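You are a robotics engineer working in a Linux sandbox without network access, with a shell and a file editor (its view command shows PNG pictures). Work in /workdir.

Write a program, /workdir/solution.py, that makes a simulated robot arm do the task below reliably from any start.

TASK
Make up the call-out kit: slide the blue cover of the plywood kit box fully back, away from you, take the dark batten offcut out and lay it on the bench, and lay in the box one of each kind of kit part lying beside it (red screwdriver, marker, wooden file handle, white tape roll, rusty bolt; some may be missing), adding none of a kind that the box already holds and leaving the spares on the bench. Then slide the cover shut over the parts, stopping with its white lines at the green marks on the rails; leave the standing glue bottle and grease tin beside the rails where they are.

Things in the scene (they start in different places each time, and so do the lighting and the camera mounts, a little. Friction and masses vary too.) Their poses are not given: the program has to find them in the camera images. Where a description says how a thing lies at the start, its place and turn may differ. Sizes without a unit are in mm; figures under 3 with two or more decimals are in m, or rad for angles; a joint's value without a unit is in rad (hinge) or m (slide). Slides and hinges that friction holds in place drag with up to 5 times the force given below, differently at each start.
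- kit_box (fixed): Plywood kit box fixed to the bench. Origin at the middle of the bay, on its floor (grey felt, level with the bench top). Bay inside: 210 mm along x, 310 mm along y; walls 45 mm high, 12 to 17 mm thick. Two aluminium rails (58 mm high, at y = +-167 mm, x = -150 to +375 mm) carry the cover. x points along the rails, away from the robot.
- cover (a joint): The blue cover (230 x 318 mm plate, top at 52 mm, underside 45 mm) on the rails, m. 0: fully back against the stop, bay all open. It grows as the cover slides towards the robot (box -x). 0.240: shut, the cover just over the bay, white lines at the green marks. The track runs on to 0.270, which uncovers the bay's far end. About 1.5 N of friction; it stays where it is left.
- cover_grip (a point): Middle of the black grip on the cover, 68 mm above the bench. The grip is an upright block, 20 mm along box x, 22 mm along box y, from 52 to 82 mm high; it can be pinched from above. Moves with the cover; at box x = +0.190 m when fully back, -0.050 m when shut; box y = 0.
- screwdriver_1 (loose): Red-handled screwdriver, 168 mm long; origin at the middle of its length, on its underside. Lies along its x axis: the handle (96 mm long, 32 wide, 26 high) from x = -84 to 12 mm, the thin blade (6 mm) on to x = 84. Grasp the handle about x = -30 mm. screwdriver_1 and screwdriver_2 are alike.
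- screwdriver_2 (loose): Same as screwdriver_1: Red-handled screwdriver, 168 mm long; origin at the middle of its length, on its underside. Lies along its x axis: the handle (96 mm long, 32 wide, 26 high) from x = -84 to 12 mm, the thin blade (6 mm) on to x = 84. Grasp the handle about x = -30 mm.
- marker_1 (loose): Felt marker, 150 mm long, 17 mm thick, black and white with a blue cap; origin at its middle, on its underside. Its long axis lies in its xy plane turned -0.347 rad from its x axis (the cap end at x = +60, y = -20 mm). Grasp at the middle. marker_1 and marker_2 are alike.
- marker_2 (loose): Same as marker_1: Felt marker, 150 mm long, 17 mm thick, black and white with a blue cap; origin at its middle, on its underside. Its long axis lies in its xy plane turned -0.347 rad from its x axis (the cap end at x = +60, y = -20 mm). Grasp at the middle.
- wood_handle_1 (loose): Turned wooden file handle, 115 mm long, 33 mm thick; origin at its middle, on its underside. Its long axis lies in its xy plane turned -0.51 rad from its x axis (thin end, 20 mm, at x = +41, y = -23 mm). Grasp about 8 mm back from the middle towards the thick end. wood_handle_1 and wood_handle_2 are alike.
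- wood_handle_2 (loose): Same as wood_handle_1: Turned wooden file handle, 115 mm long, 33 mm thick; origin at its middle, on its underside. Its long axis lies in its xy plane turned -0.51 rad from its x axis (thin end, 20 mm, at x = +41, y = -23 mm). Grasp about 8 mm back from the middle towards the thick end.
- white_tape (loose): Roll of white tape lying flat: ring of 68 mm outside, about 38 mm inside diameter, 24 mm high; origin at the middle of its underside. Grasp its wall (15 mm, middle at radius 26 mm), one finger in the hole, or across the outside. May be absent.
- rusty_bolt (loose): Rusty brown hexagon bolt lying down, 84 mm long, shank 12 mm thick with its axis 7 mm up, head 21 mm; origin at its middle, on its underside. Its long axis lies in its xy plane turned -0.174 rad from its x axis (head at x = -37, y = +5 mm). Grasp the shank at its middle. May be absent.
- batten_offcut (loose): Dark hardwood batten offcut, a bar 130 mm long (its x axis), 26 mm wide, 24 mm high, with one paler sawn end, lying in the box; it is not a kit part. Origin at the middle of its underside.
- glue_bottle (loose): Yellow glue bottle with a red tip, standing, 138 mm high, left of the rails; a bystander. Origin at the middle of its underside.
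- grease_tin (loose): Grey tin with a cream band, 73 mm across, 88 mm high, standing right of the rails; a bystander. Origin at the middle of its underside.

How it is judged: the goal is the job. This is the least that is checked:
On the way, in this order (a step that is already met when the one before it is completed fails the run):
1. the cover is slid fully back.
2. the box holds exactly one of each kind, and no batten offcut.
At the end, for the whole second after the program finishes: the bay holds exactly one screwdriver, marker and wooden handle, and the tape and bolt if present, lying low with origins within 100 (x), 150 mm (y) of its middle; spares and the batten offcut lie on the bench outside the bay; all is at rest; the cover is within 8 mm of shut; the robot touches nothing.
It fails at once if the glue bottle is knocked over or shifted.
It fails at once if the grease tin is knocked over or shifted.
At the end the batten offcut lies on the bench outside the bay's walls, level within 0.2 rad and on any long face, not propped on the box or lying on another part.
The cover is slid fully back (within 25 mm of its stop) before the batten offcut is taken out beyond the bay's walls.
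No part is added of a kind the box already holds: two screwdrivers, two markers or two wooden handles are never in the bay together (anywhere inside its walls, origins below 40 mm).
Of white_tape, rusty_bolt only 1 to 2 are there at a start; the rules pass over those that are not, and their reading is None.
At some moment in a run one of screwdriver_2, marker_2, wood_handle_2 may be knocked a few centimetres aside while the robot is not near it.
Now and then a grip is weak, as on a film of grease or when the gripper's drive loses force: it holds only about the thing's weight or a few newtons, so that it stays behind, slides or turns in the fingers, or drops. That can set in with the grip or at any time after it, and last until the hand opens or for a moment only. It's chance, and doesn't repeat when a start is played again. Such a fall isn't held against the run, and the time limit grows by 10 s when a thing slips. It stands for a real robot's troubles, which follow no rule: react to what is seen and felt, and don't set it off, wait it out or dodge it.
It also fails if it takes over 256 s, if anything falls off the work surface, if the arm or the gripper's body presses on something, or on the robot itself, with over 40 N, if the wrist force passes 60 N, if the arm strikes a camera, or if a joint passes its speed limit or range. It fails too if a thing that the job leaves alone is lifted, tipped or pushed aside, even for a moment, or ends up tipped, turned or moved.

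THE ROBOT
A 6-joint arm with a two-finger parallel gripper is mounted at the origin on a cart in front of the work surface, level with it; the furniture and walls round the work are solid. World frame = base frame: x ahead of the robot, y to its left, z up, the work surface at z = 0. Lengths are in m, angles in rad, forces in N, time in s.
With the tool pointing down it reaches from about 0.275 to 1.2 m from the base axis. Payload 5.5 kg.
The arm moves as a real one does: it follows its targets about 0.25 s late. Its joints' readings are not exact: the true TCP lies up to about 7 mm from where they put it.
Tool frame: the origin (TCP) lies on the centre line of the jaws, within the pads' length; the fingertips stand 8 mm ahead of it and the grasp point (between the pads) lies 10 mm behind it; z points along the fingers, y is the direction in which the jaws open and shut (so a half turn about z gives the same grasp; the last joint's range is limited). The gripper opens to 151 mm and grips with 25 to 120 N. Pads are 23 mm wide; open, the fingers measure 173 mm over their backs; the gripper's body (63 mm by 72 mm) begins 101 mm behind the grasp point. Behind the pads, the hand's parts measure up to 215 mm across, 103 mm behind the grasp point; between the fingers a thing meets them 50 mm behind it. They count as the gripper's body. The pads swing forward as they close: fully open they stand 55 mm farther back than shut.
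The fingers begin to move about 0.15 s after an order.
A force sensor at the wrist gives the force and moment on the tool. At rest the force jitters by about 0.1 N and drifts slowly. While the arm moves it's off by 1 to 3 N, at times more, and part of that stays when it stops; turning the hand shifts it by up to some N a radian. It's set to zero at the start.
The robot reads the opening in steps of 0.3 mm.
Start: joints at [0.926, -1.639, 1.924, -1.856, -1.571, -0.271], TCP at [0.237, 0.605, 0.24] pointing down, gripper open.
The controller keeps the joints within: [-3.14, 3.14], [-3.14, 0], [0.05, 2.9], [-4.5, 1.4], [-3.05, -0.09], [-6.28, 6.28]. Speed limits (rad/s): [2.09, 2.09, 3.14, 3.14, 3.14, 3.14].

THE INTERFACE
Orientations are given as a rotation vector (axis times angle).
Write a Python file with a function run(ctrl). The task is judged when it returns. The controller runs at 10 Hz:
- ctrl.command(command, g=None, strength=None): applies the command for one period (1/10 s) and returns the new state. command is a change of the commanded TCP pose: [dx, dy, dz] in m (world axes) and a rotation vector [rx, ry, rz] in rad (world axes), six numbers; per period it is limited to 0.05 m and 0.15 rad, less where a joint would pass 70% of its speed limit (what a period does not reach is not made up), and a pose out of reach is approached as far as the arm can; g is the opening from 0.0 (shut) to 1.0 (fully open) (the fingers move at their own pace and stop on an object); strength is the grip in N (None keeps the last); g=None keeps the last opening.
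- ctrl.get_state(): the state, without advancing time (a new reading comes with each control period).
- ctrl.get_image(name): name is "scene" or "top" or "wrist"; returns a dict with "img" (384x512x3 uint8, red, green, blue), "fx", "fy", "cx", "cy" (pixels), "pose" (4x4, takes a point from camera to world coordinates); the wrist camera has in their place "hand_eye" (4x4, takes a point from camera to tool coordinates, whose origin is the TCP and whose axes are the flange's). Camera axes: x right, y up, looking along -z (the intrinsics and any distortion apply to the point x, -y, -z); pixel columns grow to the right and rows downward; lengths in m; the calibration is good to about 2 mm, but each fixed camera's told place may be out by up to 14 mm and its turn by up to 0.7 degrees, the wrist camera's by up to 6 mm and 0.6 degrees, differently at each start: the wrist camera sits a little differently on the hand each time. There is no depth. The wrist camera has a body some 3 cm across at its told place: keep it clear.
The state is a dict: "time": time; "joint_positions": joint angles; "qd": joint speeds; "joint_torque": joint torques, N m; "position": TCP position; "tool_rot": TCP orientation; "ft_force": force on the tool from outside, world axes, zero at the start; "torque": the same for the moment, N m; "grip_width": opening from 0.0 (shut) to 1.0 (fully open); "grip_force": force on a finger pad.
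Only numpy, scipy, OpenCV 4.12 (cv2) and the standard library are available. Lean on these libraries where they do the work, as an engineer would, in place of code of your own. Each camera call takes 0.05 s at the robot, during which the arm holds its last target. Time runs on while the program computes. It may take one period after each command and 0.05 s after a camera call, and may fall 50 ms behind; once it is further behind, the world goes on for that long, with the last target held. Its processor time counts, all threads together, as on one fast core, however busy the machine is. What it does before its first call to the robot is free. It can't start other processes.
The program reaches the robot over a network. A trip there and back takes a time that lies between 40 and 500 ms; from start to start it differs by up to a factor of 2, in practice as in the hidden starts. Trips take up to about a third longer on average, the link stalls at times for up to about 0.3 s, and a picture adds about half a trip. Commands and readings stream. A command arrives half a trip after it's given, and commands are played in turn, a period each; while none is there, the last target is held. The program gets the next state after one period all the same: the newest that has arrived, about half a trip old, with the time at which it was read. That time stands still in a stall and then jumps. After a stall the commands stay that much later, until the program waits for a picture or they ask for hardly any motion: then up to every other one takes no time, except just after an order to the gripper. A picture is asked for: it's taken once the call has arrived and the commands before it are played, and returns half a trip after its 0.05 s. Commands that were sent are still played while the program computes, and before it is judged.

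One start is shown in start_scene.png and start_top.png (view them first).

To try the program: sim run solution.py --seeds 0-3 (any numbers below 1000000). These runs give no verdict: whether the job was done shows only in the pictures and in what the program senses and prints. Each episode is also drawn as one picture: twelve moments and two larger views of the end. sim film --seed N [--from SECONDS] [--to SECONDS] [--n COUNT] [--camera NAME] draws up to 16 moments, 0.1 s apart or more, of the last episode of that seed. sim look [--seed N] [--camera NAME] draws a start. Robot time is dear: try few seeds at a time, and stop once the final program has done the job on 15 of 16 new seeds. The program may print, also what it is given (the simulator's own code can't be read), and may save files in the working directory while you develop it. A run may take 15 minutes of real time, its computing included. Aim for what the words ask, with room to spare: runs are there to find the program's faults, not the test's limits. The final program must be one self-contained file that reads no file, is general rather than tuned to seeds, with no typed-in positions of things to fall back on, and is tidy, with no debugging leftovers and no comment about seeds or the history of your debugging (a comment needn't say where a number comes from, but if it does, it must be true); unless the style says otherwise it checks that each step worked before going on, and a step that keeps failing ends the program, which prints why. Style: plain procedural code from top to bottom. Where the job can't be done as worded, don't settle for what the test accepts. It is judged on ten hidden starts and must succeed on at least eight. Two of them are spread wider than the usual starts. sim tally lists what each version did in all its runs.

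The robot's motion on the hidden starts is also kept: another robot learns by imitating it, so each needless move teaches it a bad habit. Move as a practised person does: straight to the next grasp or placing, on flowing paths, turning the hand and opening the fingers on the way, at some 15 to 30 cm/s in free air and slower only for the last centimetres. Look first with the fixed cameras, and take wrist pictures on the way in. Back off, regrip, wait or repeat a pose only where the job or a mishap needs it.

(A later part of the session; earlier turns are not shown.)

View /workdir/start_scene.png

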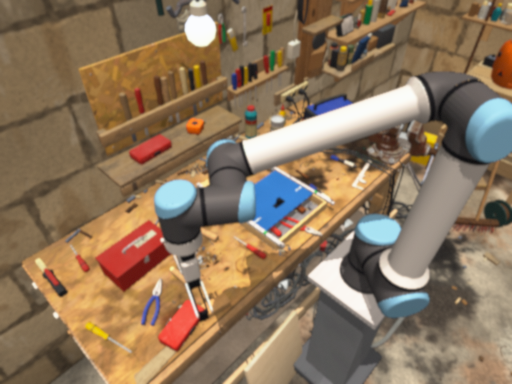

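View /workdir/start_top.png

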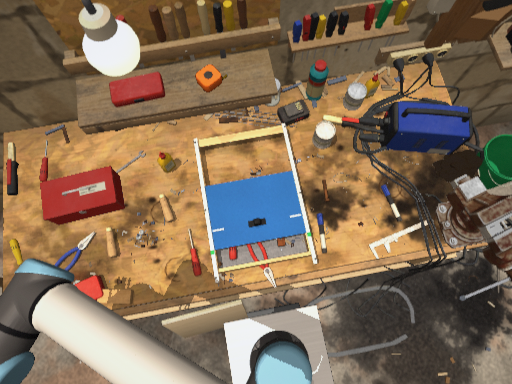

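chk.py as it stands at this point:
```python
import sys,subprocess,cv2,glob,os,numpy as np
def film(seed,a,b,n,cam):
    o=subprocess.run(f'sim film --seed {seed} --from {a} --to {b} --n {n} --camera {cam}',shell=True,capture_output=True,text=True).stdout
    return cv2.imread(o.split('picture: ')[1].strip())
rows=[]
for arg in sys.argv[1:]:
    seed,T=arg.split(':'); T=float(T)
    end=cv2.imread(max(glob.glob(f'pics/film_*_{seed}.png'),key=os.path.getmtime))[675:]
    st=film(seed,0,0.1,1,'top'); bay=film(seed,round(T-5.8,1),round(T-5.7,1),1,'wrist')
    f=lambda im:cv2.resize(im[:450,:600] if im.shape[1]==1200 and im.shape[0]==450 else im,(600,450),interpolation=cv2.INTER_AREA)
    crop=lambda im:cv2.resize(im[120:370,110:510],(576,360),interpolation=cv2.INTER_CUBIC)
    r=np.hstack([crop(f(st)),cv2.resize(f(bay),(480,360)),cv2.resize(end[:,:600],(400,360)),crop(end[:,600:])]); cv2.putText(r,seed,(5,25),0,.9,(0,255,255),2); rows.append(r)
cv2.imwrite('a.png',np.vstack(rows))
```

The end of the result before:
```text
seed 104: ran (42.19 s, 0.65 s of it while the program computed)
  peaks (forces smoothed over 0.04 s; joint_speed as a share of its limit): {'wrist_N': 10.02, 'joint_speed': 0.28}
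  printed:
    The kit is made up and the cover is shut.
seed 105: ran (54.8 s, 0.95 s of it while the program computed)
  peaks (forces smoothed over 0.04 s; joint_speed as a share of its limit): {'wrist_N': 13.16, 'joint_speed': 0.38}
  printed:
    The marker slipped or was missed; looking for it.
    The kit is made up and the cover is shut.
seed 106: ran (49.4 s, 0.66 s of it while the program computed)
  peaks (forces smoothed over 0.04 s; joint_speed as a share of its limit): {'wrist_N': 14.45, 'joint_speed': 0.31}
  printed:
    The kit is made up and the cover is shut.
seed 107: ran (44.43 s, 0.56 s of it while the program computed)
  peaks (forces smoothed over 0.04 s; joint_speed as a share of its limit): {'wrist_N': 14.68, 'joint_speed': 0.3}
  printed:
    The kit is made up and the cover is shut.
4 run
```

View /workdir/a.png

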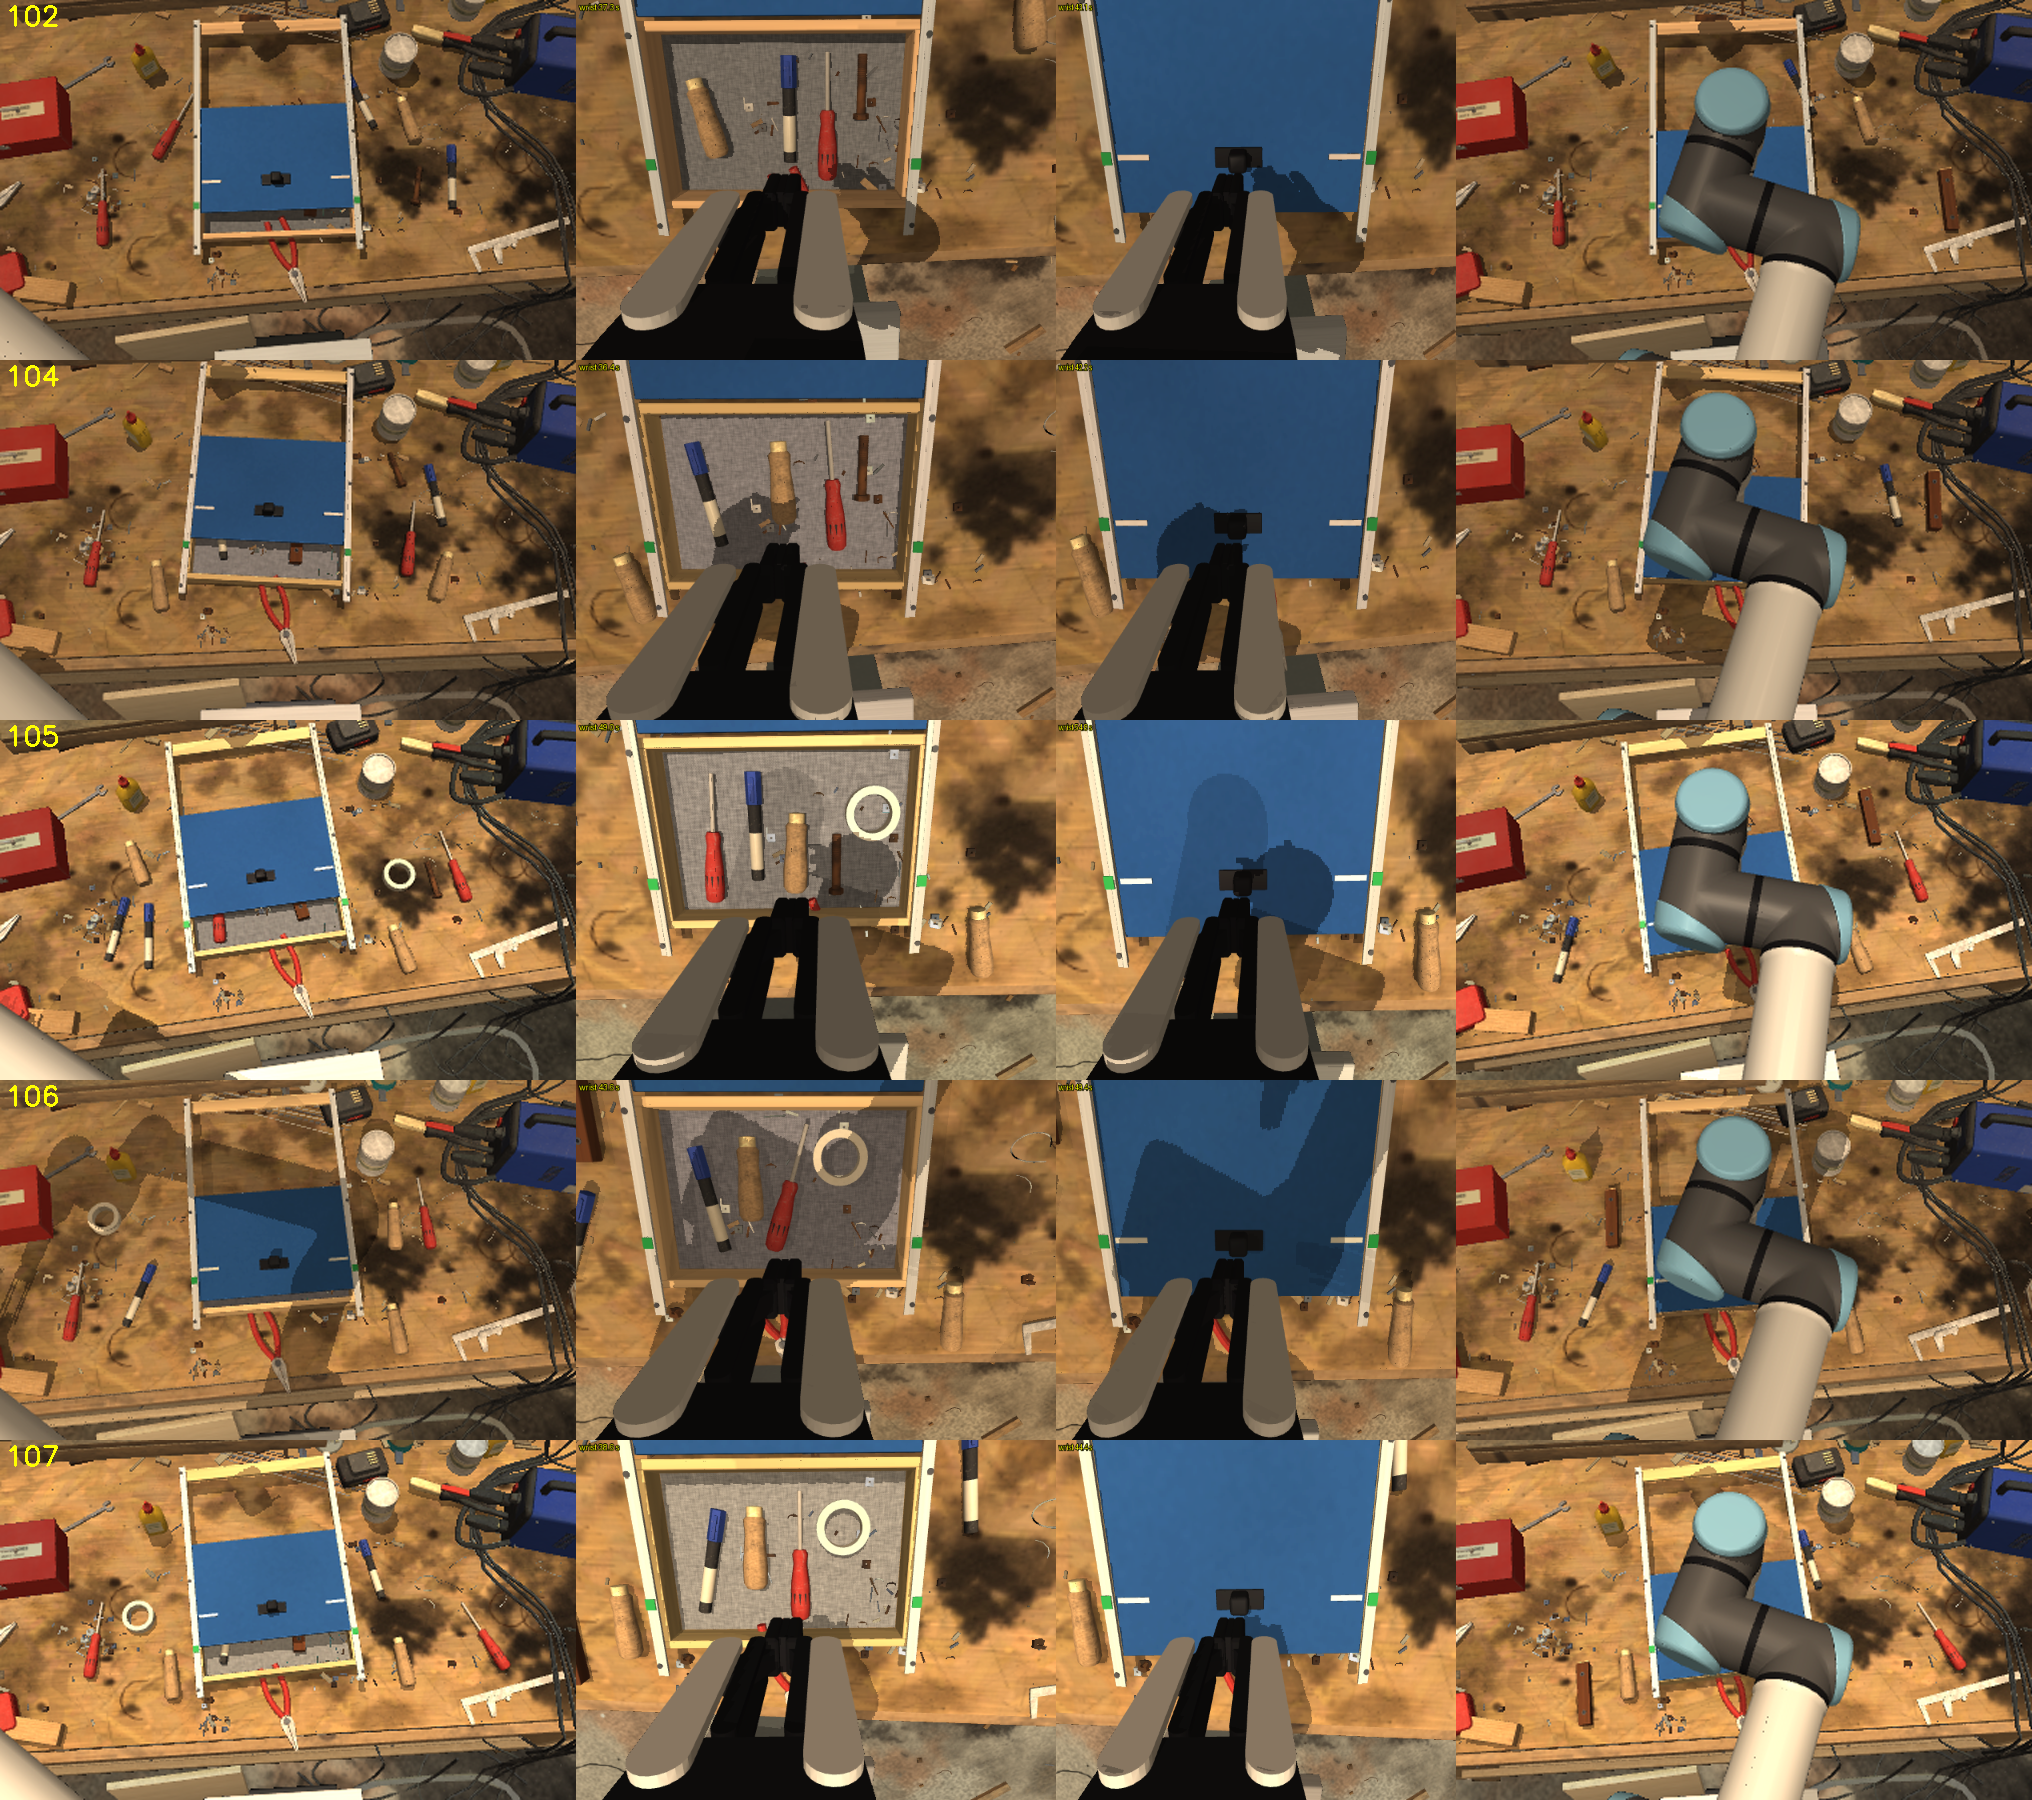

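```bash
cd /workdir && sim run solution.py --seeds 108-111 | tee f3.log | grep -v drawn && python3 chk.py $(grep -oP 'seed \d+: ran \([\d.]+' f3.log | sed -E 's/seed ([0-9]+): ran \(/\1:/'); cp $(sim film --seed 106 --from 27 --to 43 --n 16 --camera wrist | sed 's/picture: //') b.png;  cp $(sim film --seed 106 --from 0 --to 0.1 --n 1 --camera top | sed 's/picture: //') c.png; python3 -c "
import cv2,numpy as np
i=cv2.imread('c.png');print(i.shape);h,w=i.shape[:2]
i=i[int(h*.28):int(h*.8),int(w*.15):int(w*.85)];cv2.imwrite('c.png',cv2.convertScaleAbs(cv2.resize(i,(1600,int(1600*i.shape[0]/i.shape[1])),interpolation=cv2.INTER_CUBIC),alpha=1.6))"
```

View /workdir/a.png

View /workdir/b.png

View /workdir/c.png

```text
seed 108: ran (54.51 s, 0.71 s of it while the program computed)
  peaks (forces smoothed over 0.04 s; joint_speed as a share of its limit): {'wrist_N': 11.28, 'joint_speed': 0.28}
  printed:
    The bolt slipped or was missed; looking for it.
    The kit is made up and the cover is shut.
seed 109: ran (43.87 s, 0.6 s of it while the program computed)
  peaks (forces smoothed over 0.04 s; joint_speed as a share of its limit): {'wrist_N': 10.82, 'joint_speed': 0.34}
  printed:
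    The kit is made up and the cover is shut.
seed 110: ran (50.32 s, 0.64 s of it while the program computed)
  peaks (forces smoothed over 0.04 s; joint_speed as a share of its limit): {'wrist_N': 11.0, 'joint_speed': 0.33}
  printed:
    The kit is made up and the cover is shut.
seed 111: ran (50.92 s, 0.51 s of it while the program computed)
  peaks (forces smoothed over 0.04 s; joint_speed as a share of its limit): {'wrist_N': 10.54, 'joint_speed': 0.32}
  printed:
    The kit is made up and the cover is shut.
4 run
(450, 1200, 3)
```

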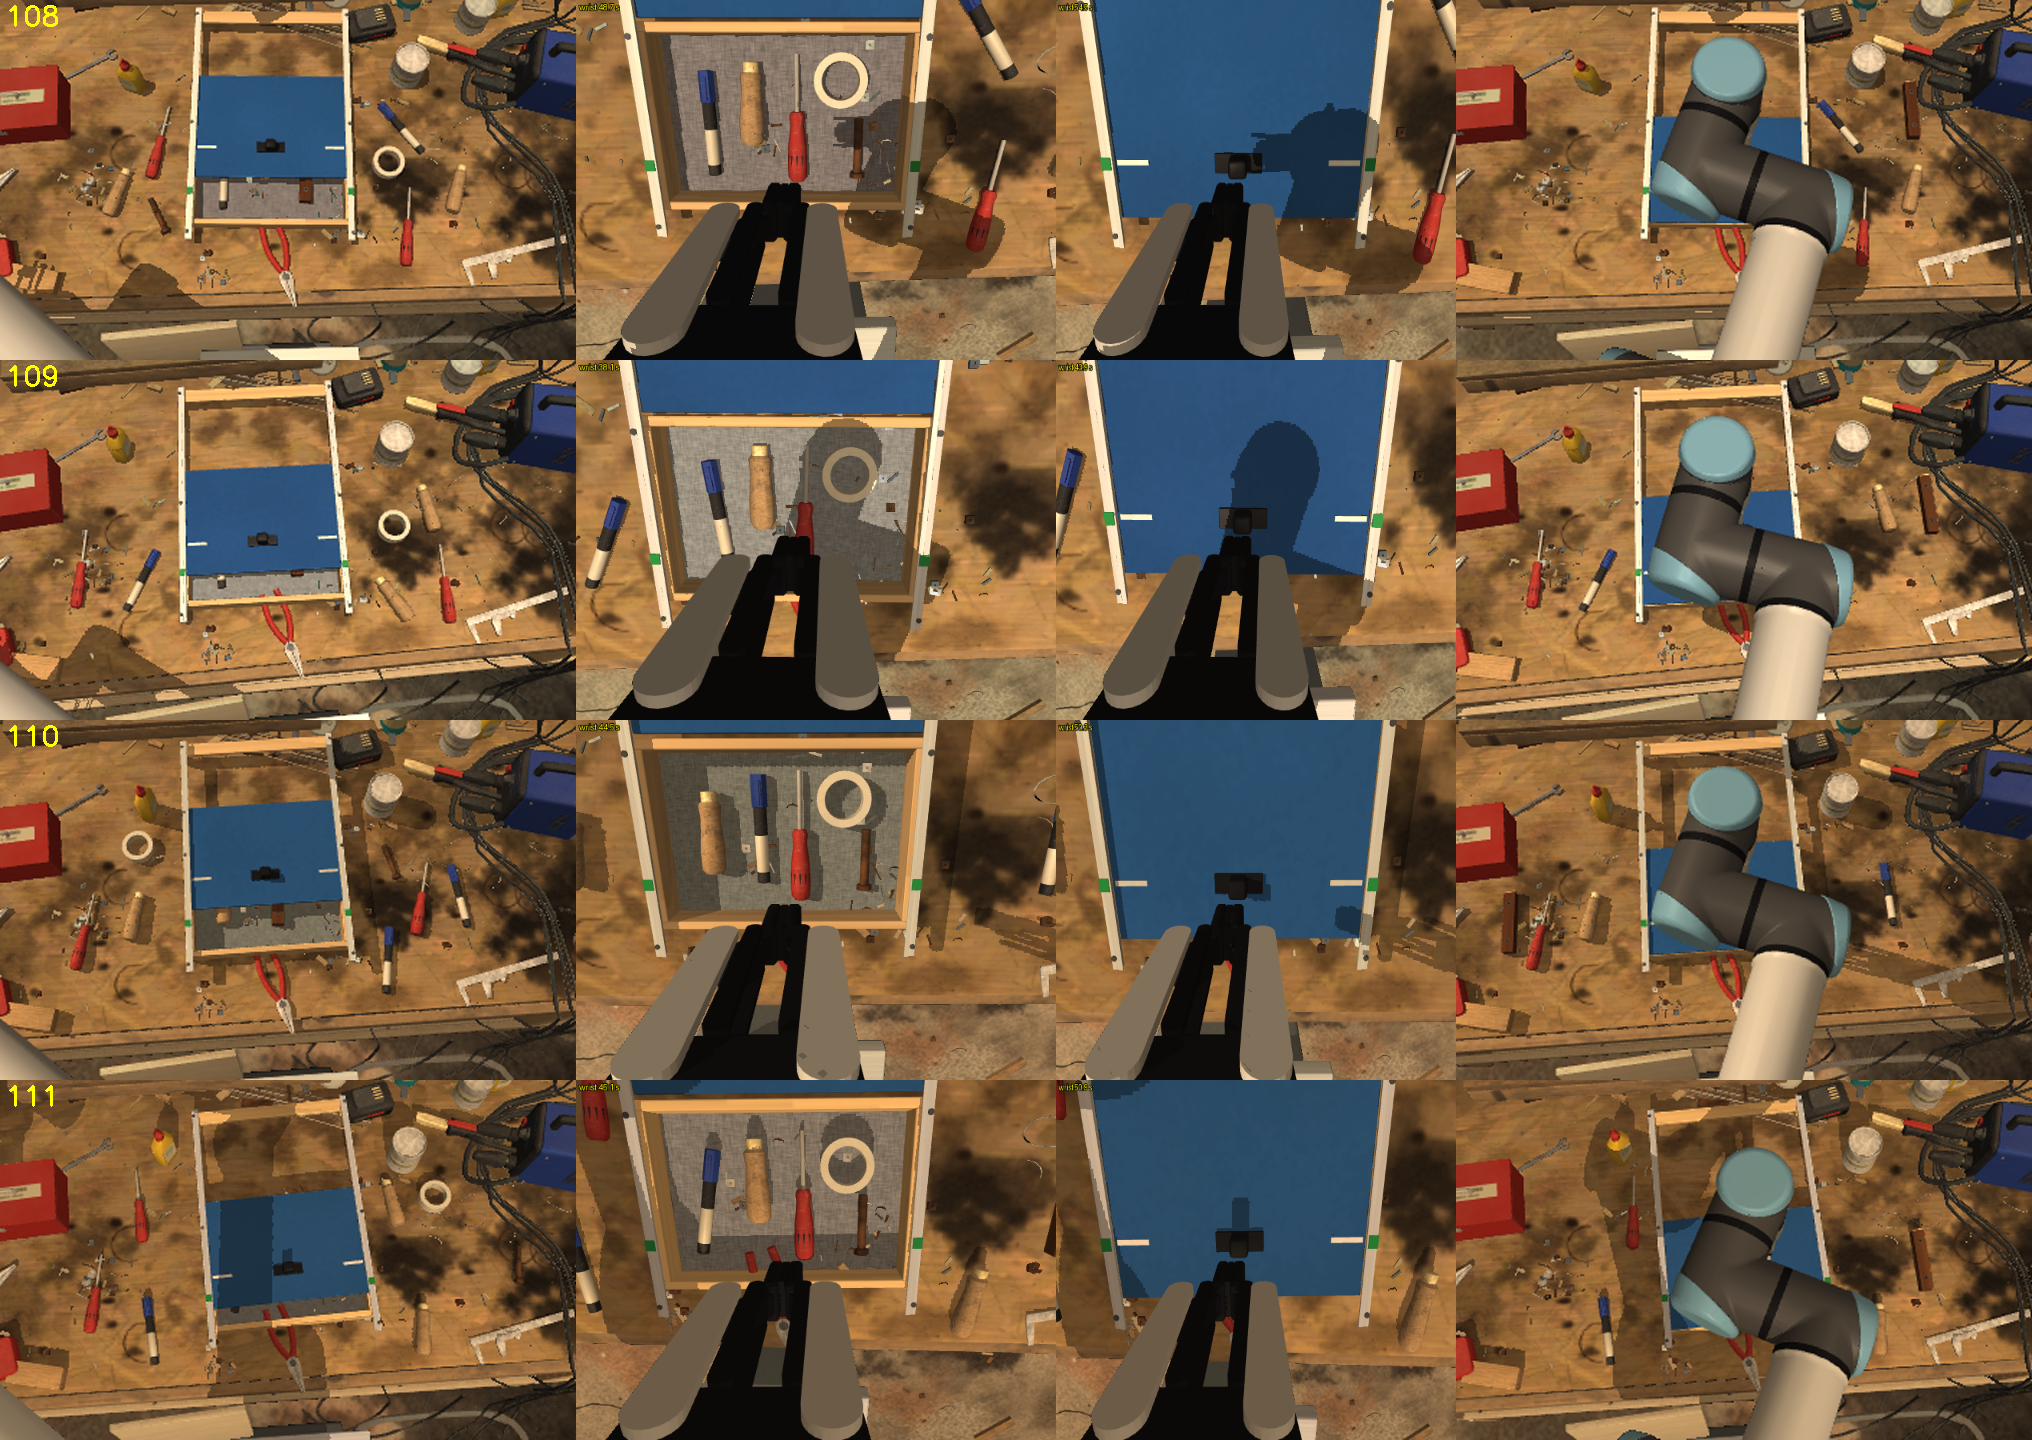

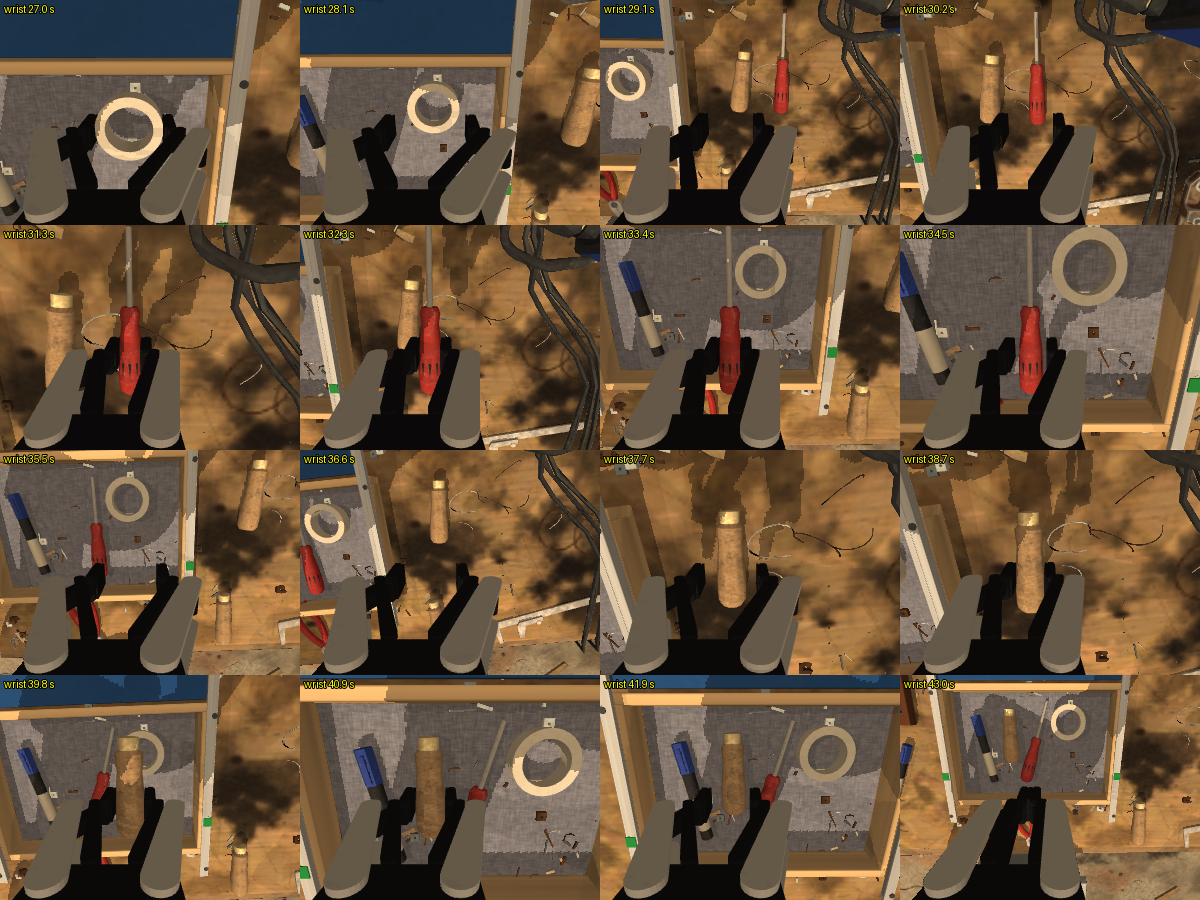

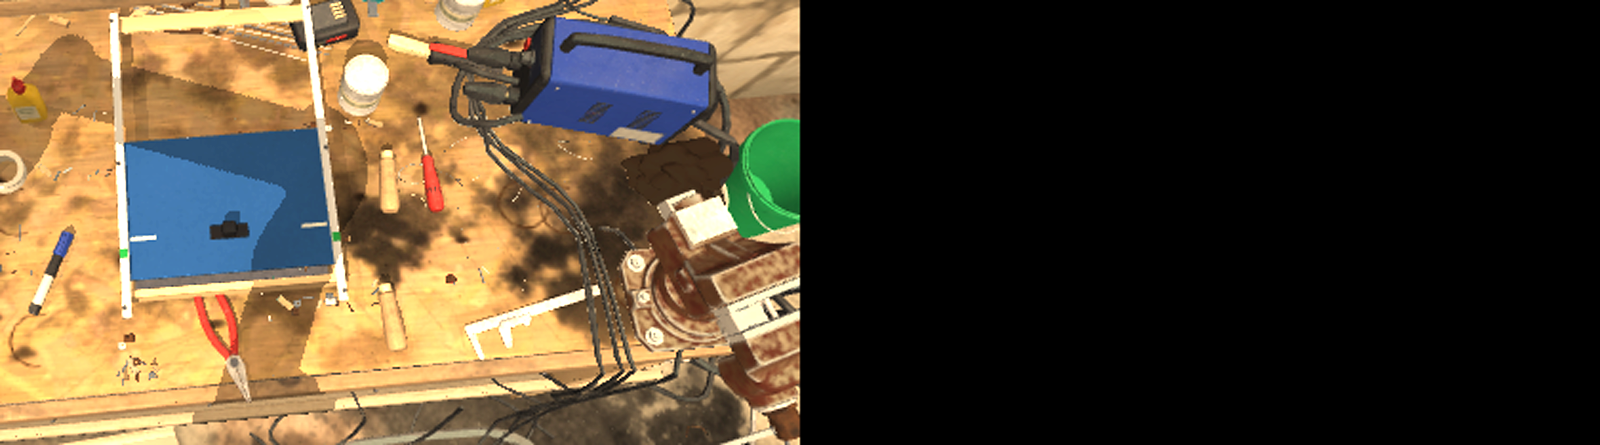

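```bash
cd /workdir && sim run solution.py --seeds 112-115 | tee f4.log | grep -v drawn && python3 chk.py $(grep -oP 'seed \d+: ran \([\d.]+' f4.log | sed -E 's/seed ([0-9]+): ran \(/\1:/'); sim tally | tail -4
```

View /workdir/a.png

```text
seed 112: ran (43.66 s, 0.49 s of it while the program computed)
  peaks (forces smoothed over 0.04 s; joint_speed as a share of its limit): {'wrist_N': 16.2, 'joint_speed': 0.3}
  printed:
    The kit is made up and the cover is shut.
seed 113: ran (42.97 s, 0.24 s of it while the program computed)
  peaks (forces smoothed over 0.04 s; joint_speed as a share of its limit): {'wrist_N': 12.39, 'joint_speed': 0.29}
  printed:
    The kit is made up and the cover is shut.
seed 114: ran (42.04 s, 0.47 s of it while the program computed)
  peaks (forces smoothed over 0.04 s; joint_speed as a share of its limit): {'wrist_N': 12.69, 'joint_speed': 0.3}
  printed:
    The kit is made up and the cover is shut.
seed 115: stopped at 33.98 s: the force at the wrist passed 60 N (33.98 s, 0.57 s of it while the program computed)
  peaks (forces smoothed over 0.04 s; joint_speed as a share of its limit): {'wrist_N': 62.14, 'joint_speed': 0.31}
4 run
version 11, dev.py: 4 runs, on seeds 3,5,11,14; peak wrist force 50 N, highest fall 0 mm, largest shift of a thing to be left alone 0 mm
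version 12, dev.py: 4 runs, on seeds 7,12,15,18; peak wrist force 57 N, highest fall 98 mm, largest shift of a thing to be left alone 0 mm
version 13, dev.py: 2 runs, on seeds 12,18; peak wrist force 19 N, highest fall 69 mm, largest shift of a thing to be left alone 0 mm
version 14, solution.py as it stands: 16 runs, on seeds 100-115; peak wrist force 62 N, highest fall 12 mm, largest shift of a thing to be left alone 0 mm
```

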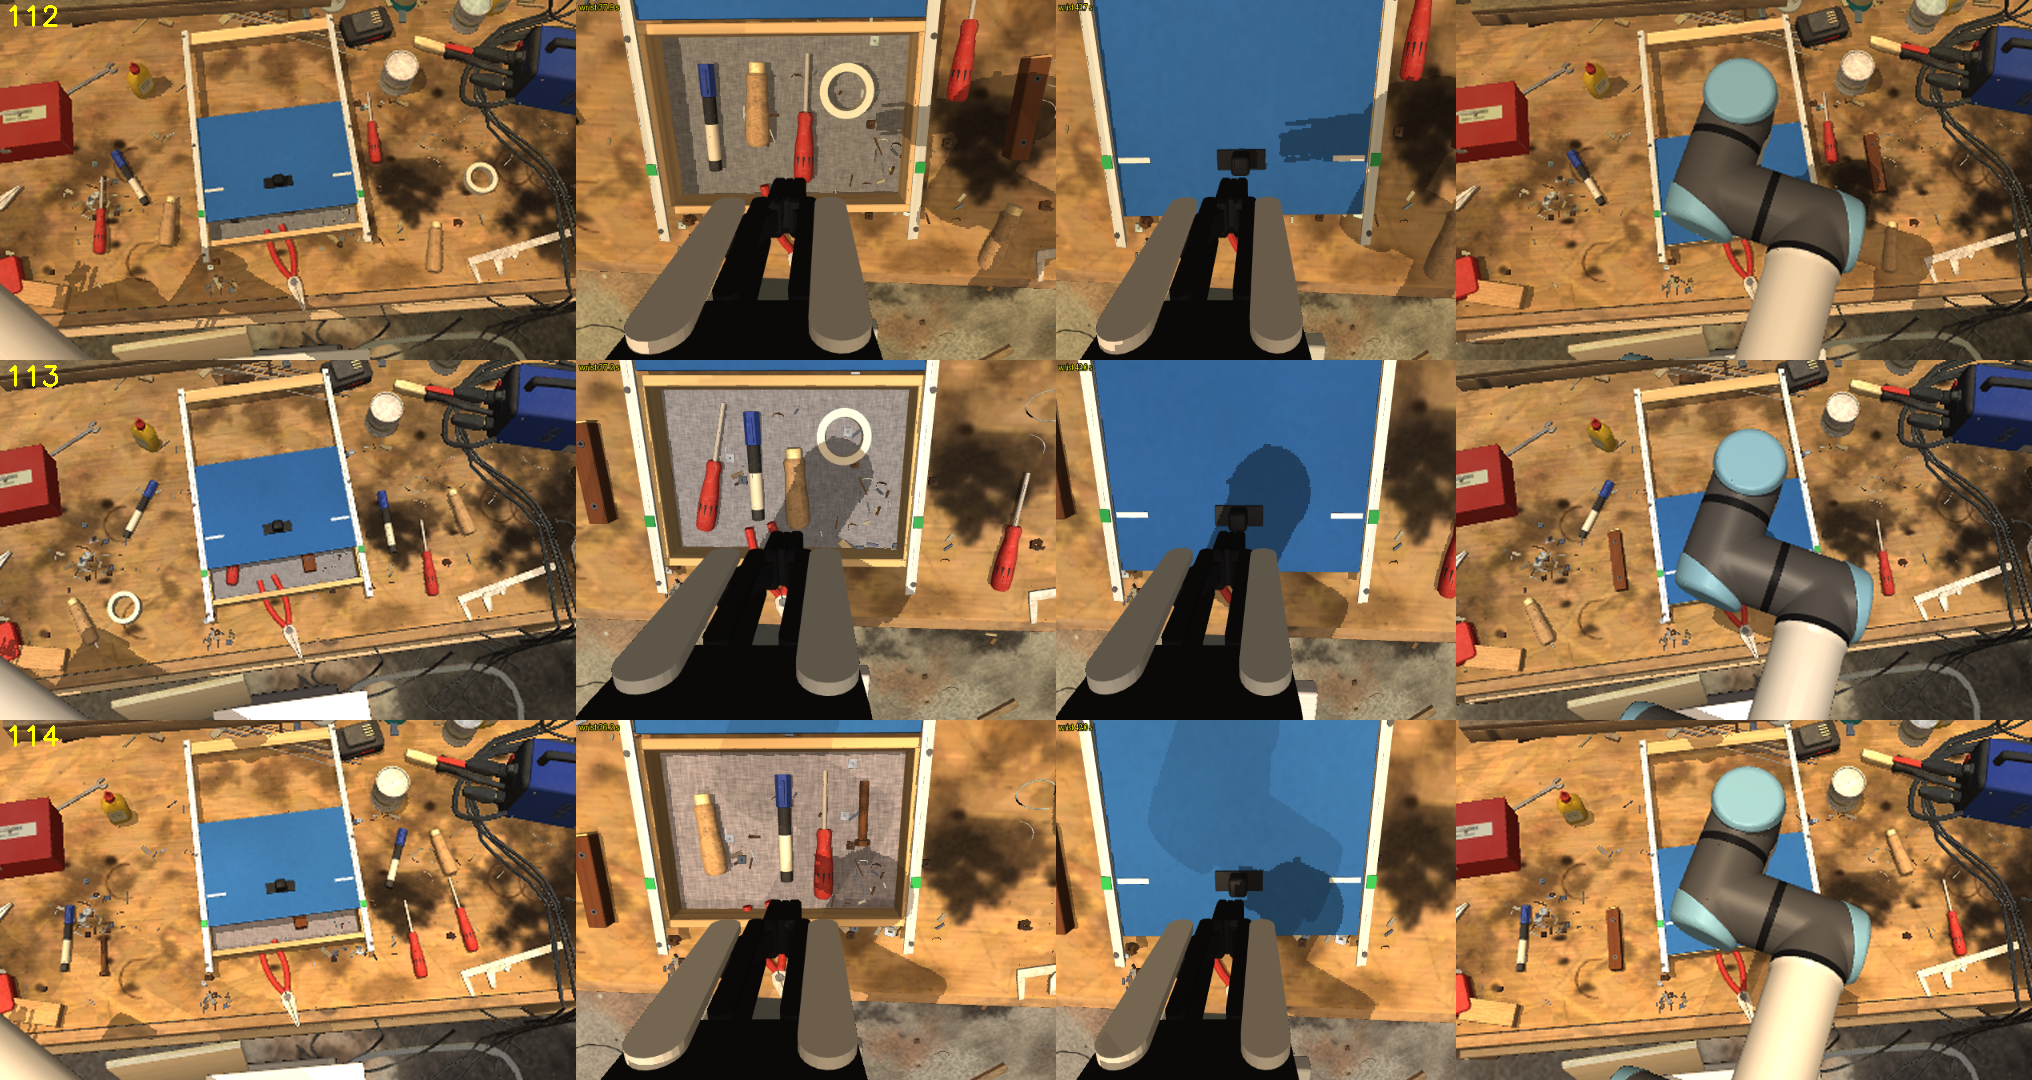

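```bash
cd /workdir && cp $(sim film --seed 115 --from 26.5 --to 33.98 --n 16 --camera wrist | sed 's/picture: //') b.png; cp $(sim film --seed 115 --from 32.5 --to 33.98 --n 16 --camera wrist | sed 's/picture: //') c.png; python3 chk.py 100:49.9 101:43.66 103:47.6
```

View /workdir/b.png

View /workdir/c.png

View /workdir/a.png

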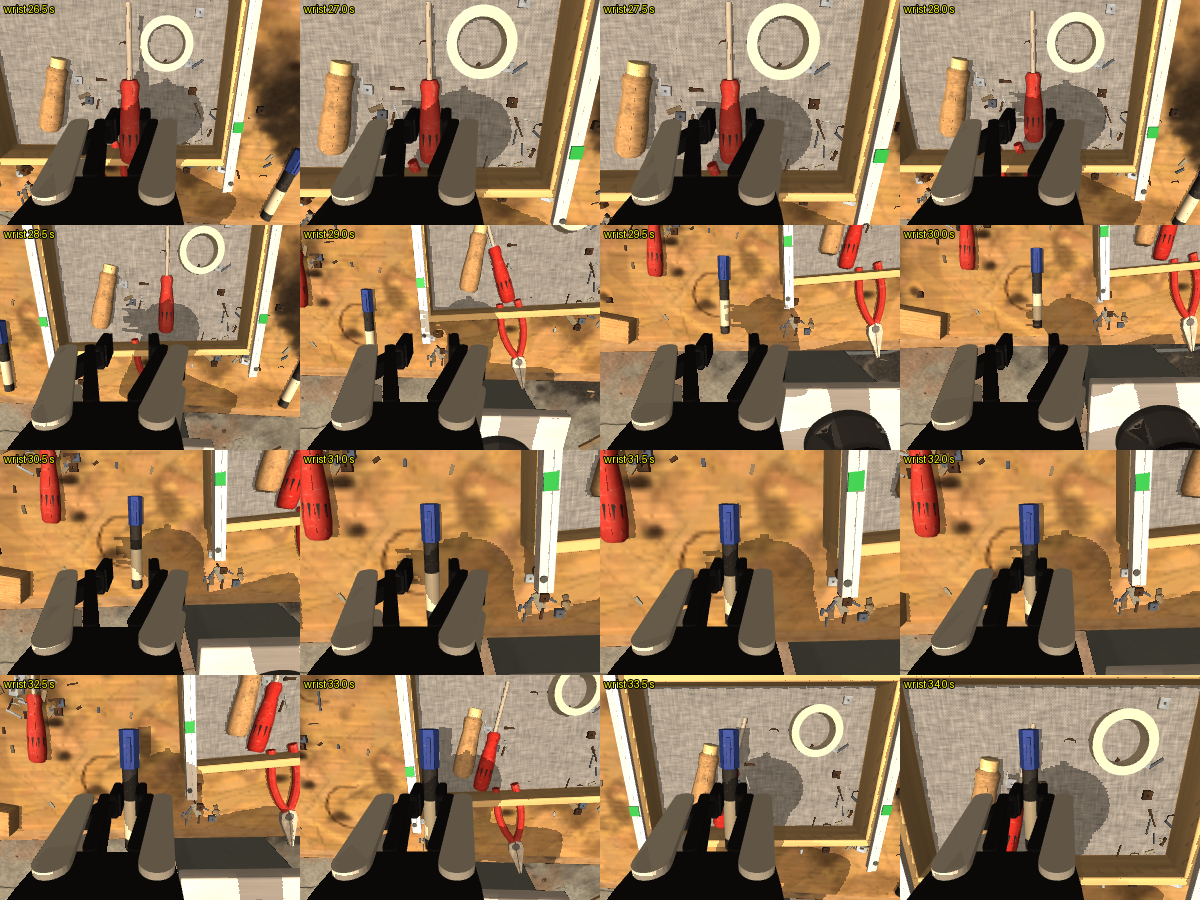

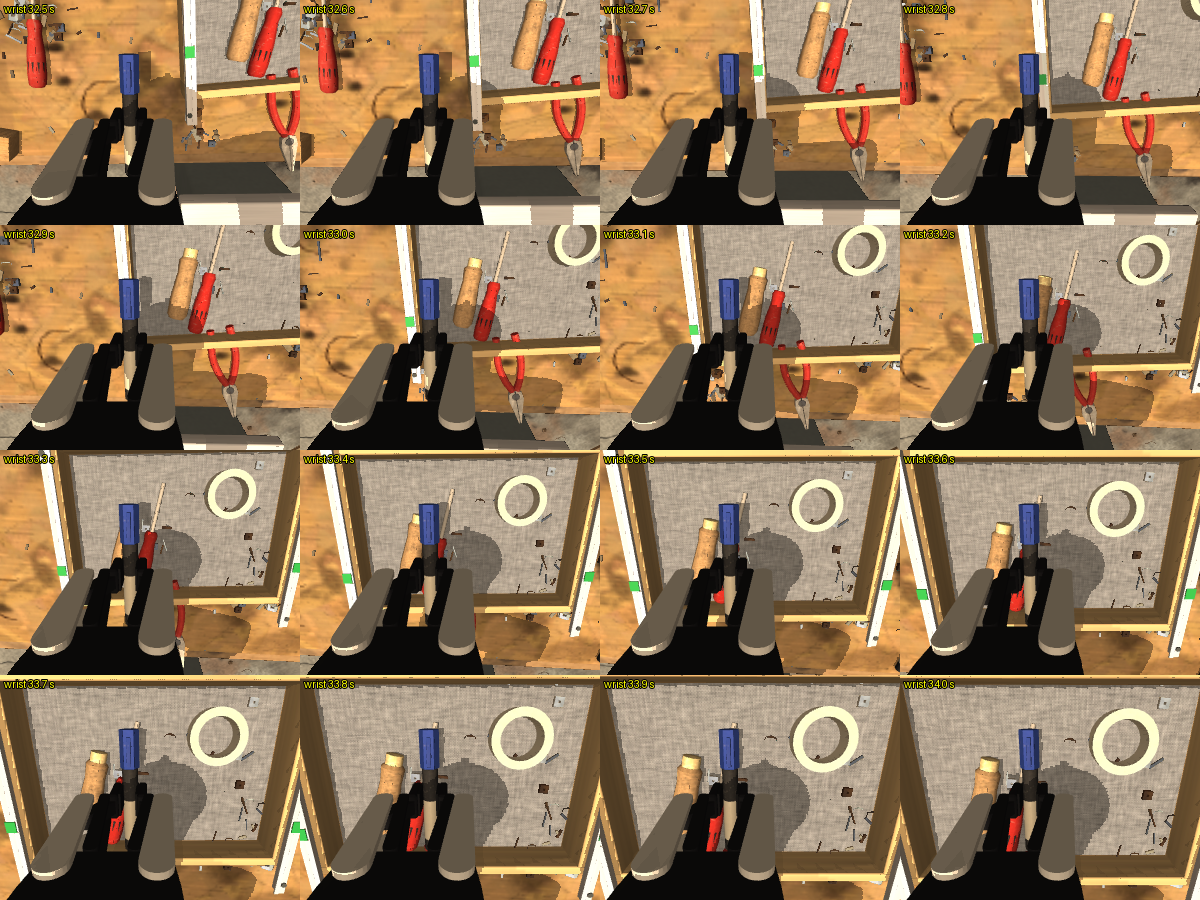

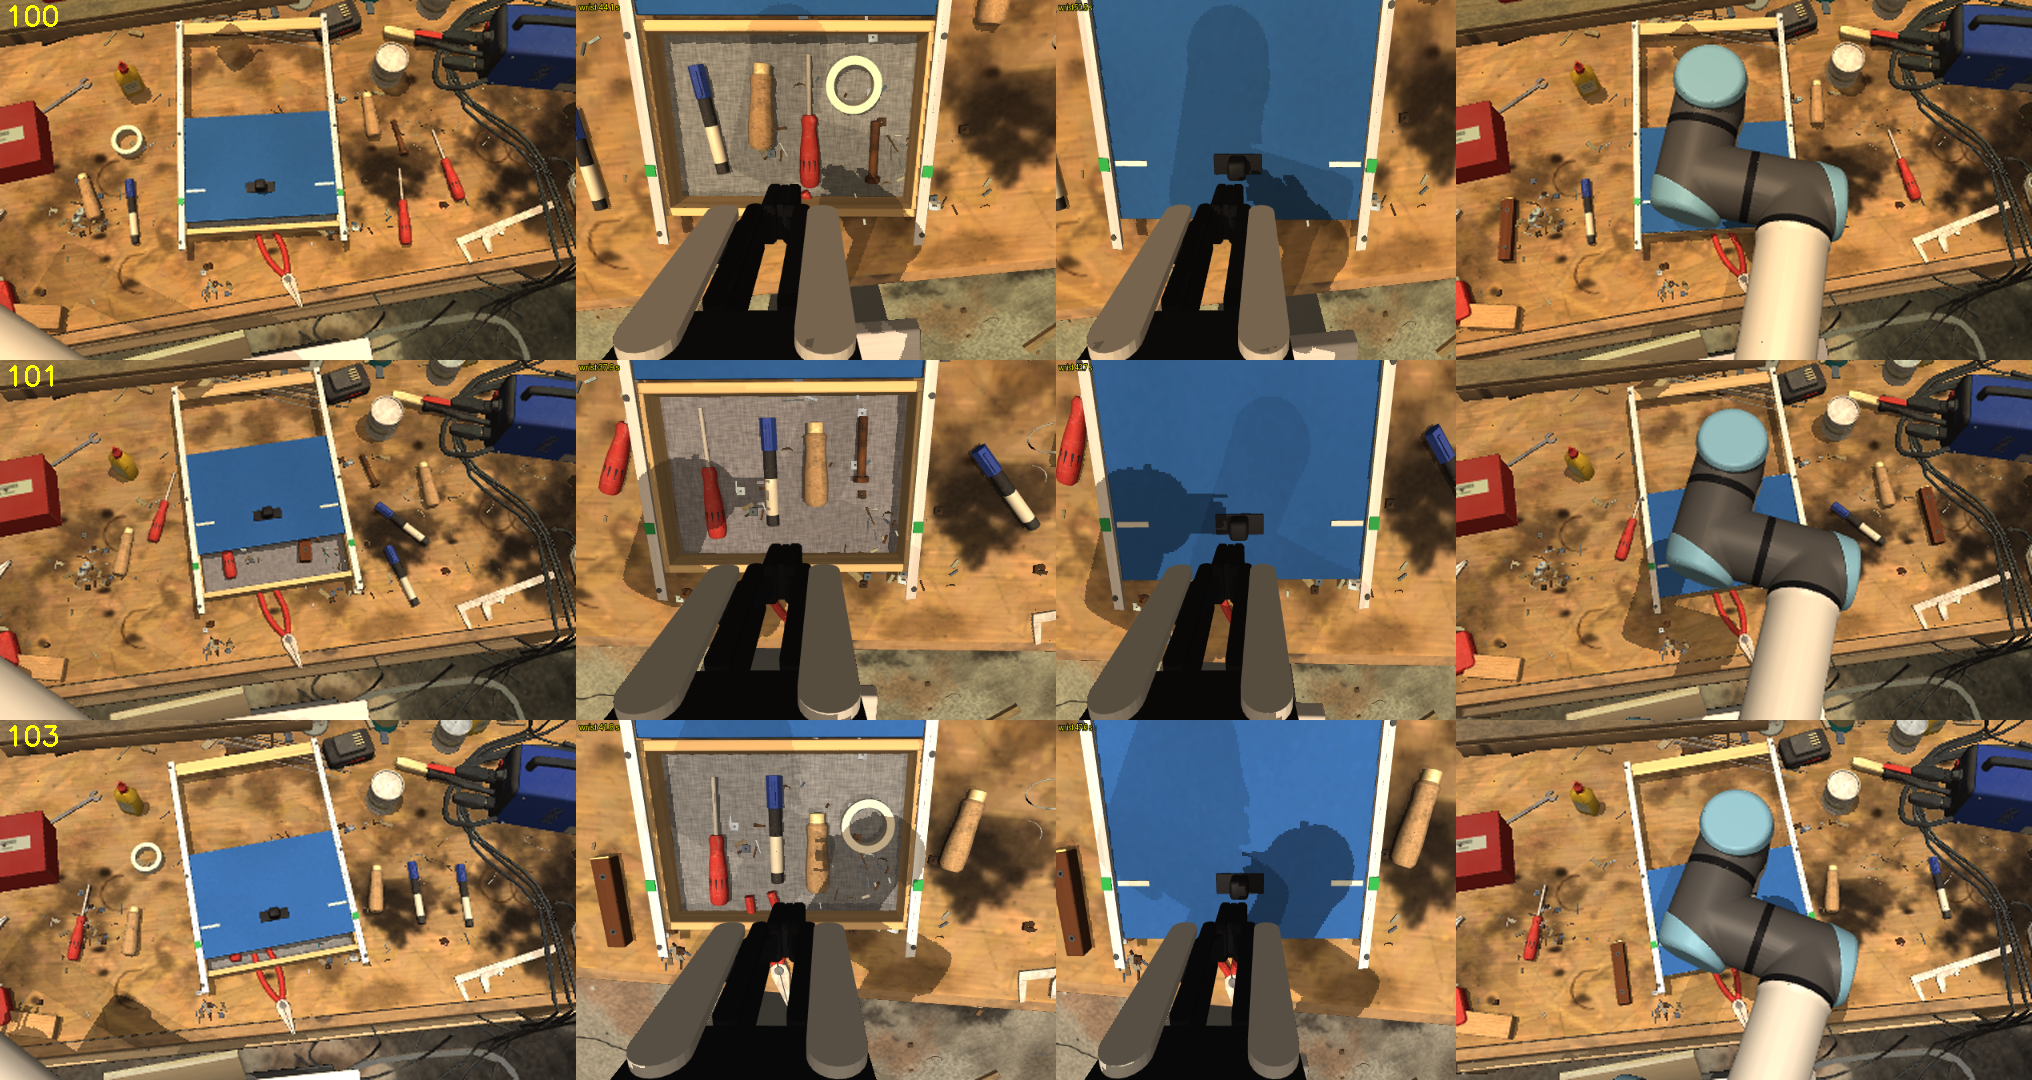

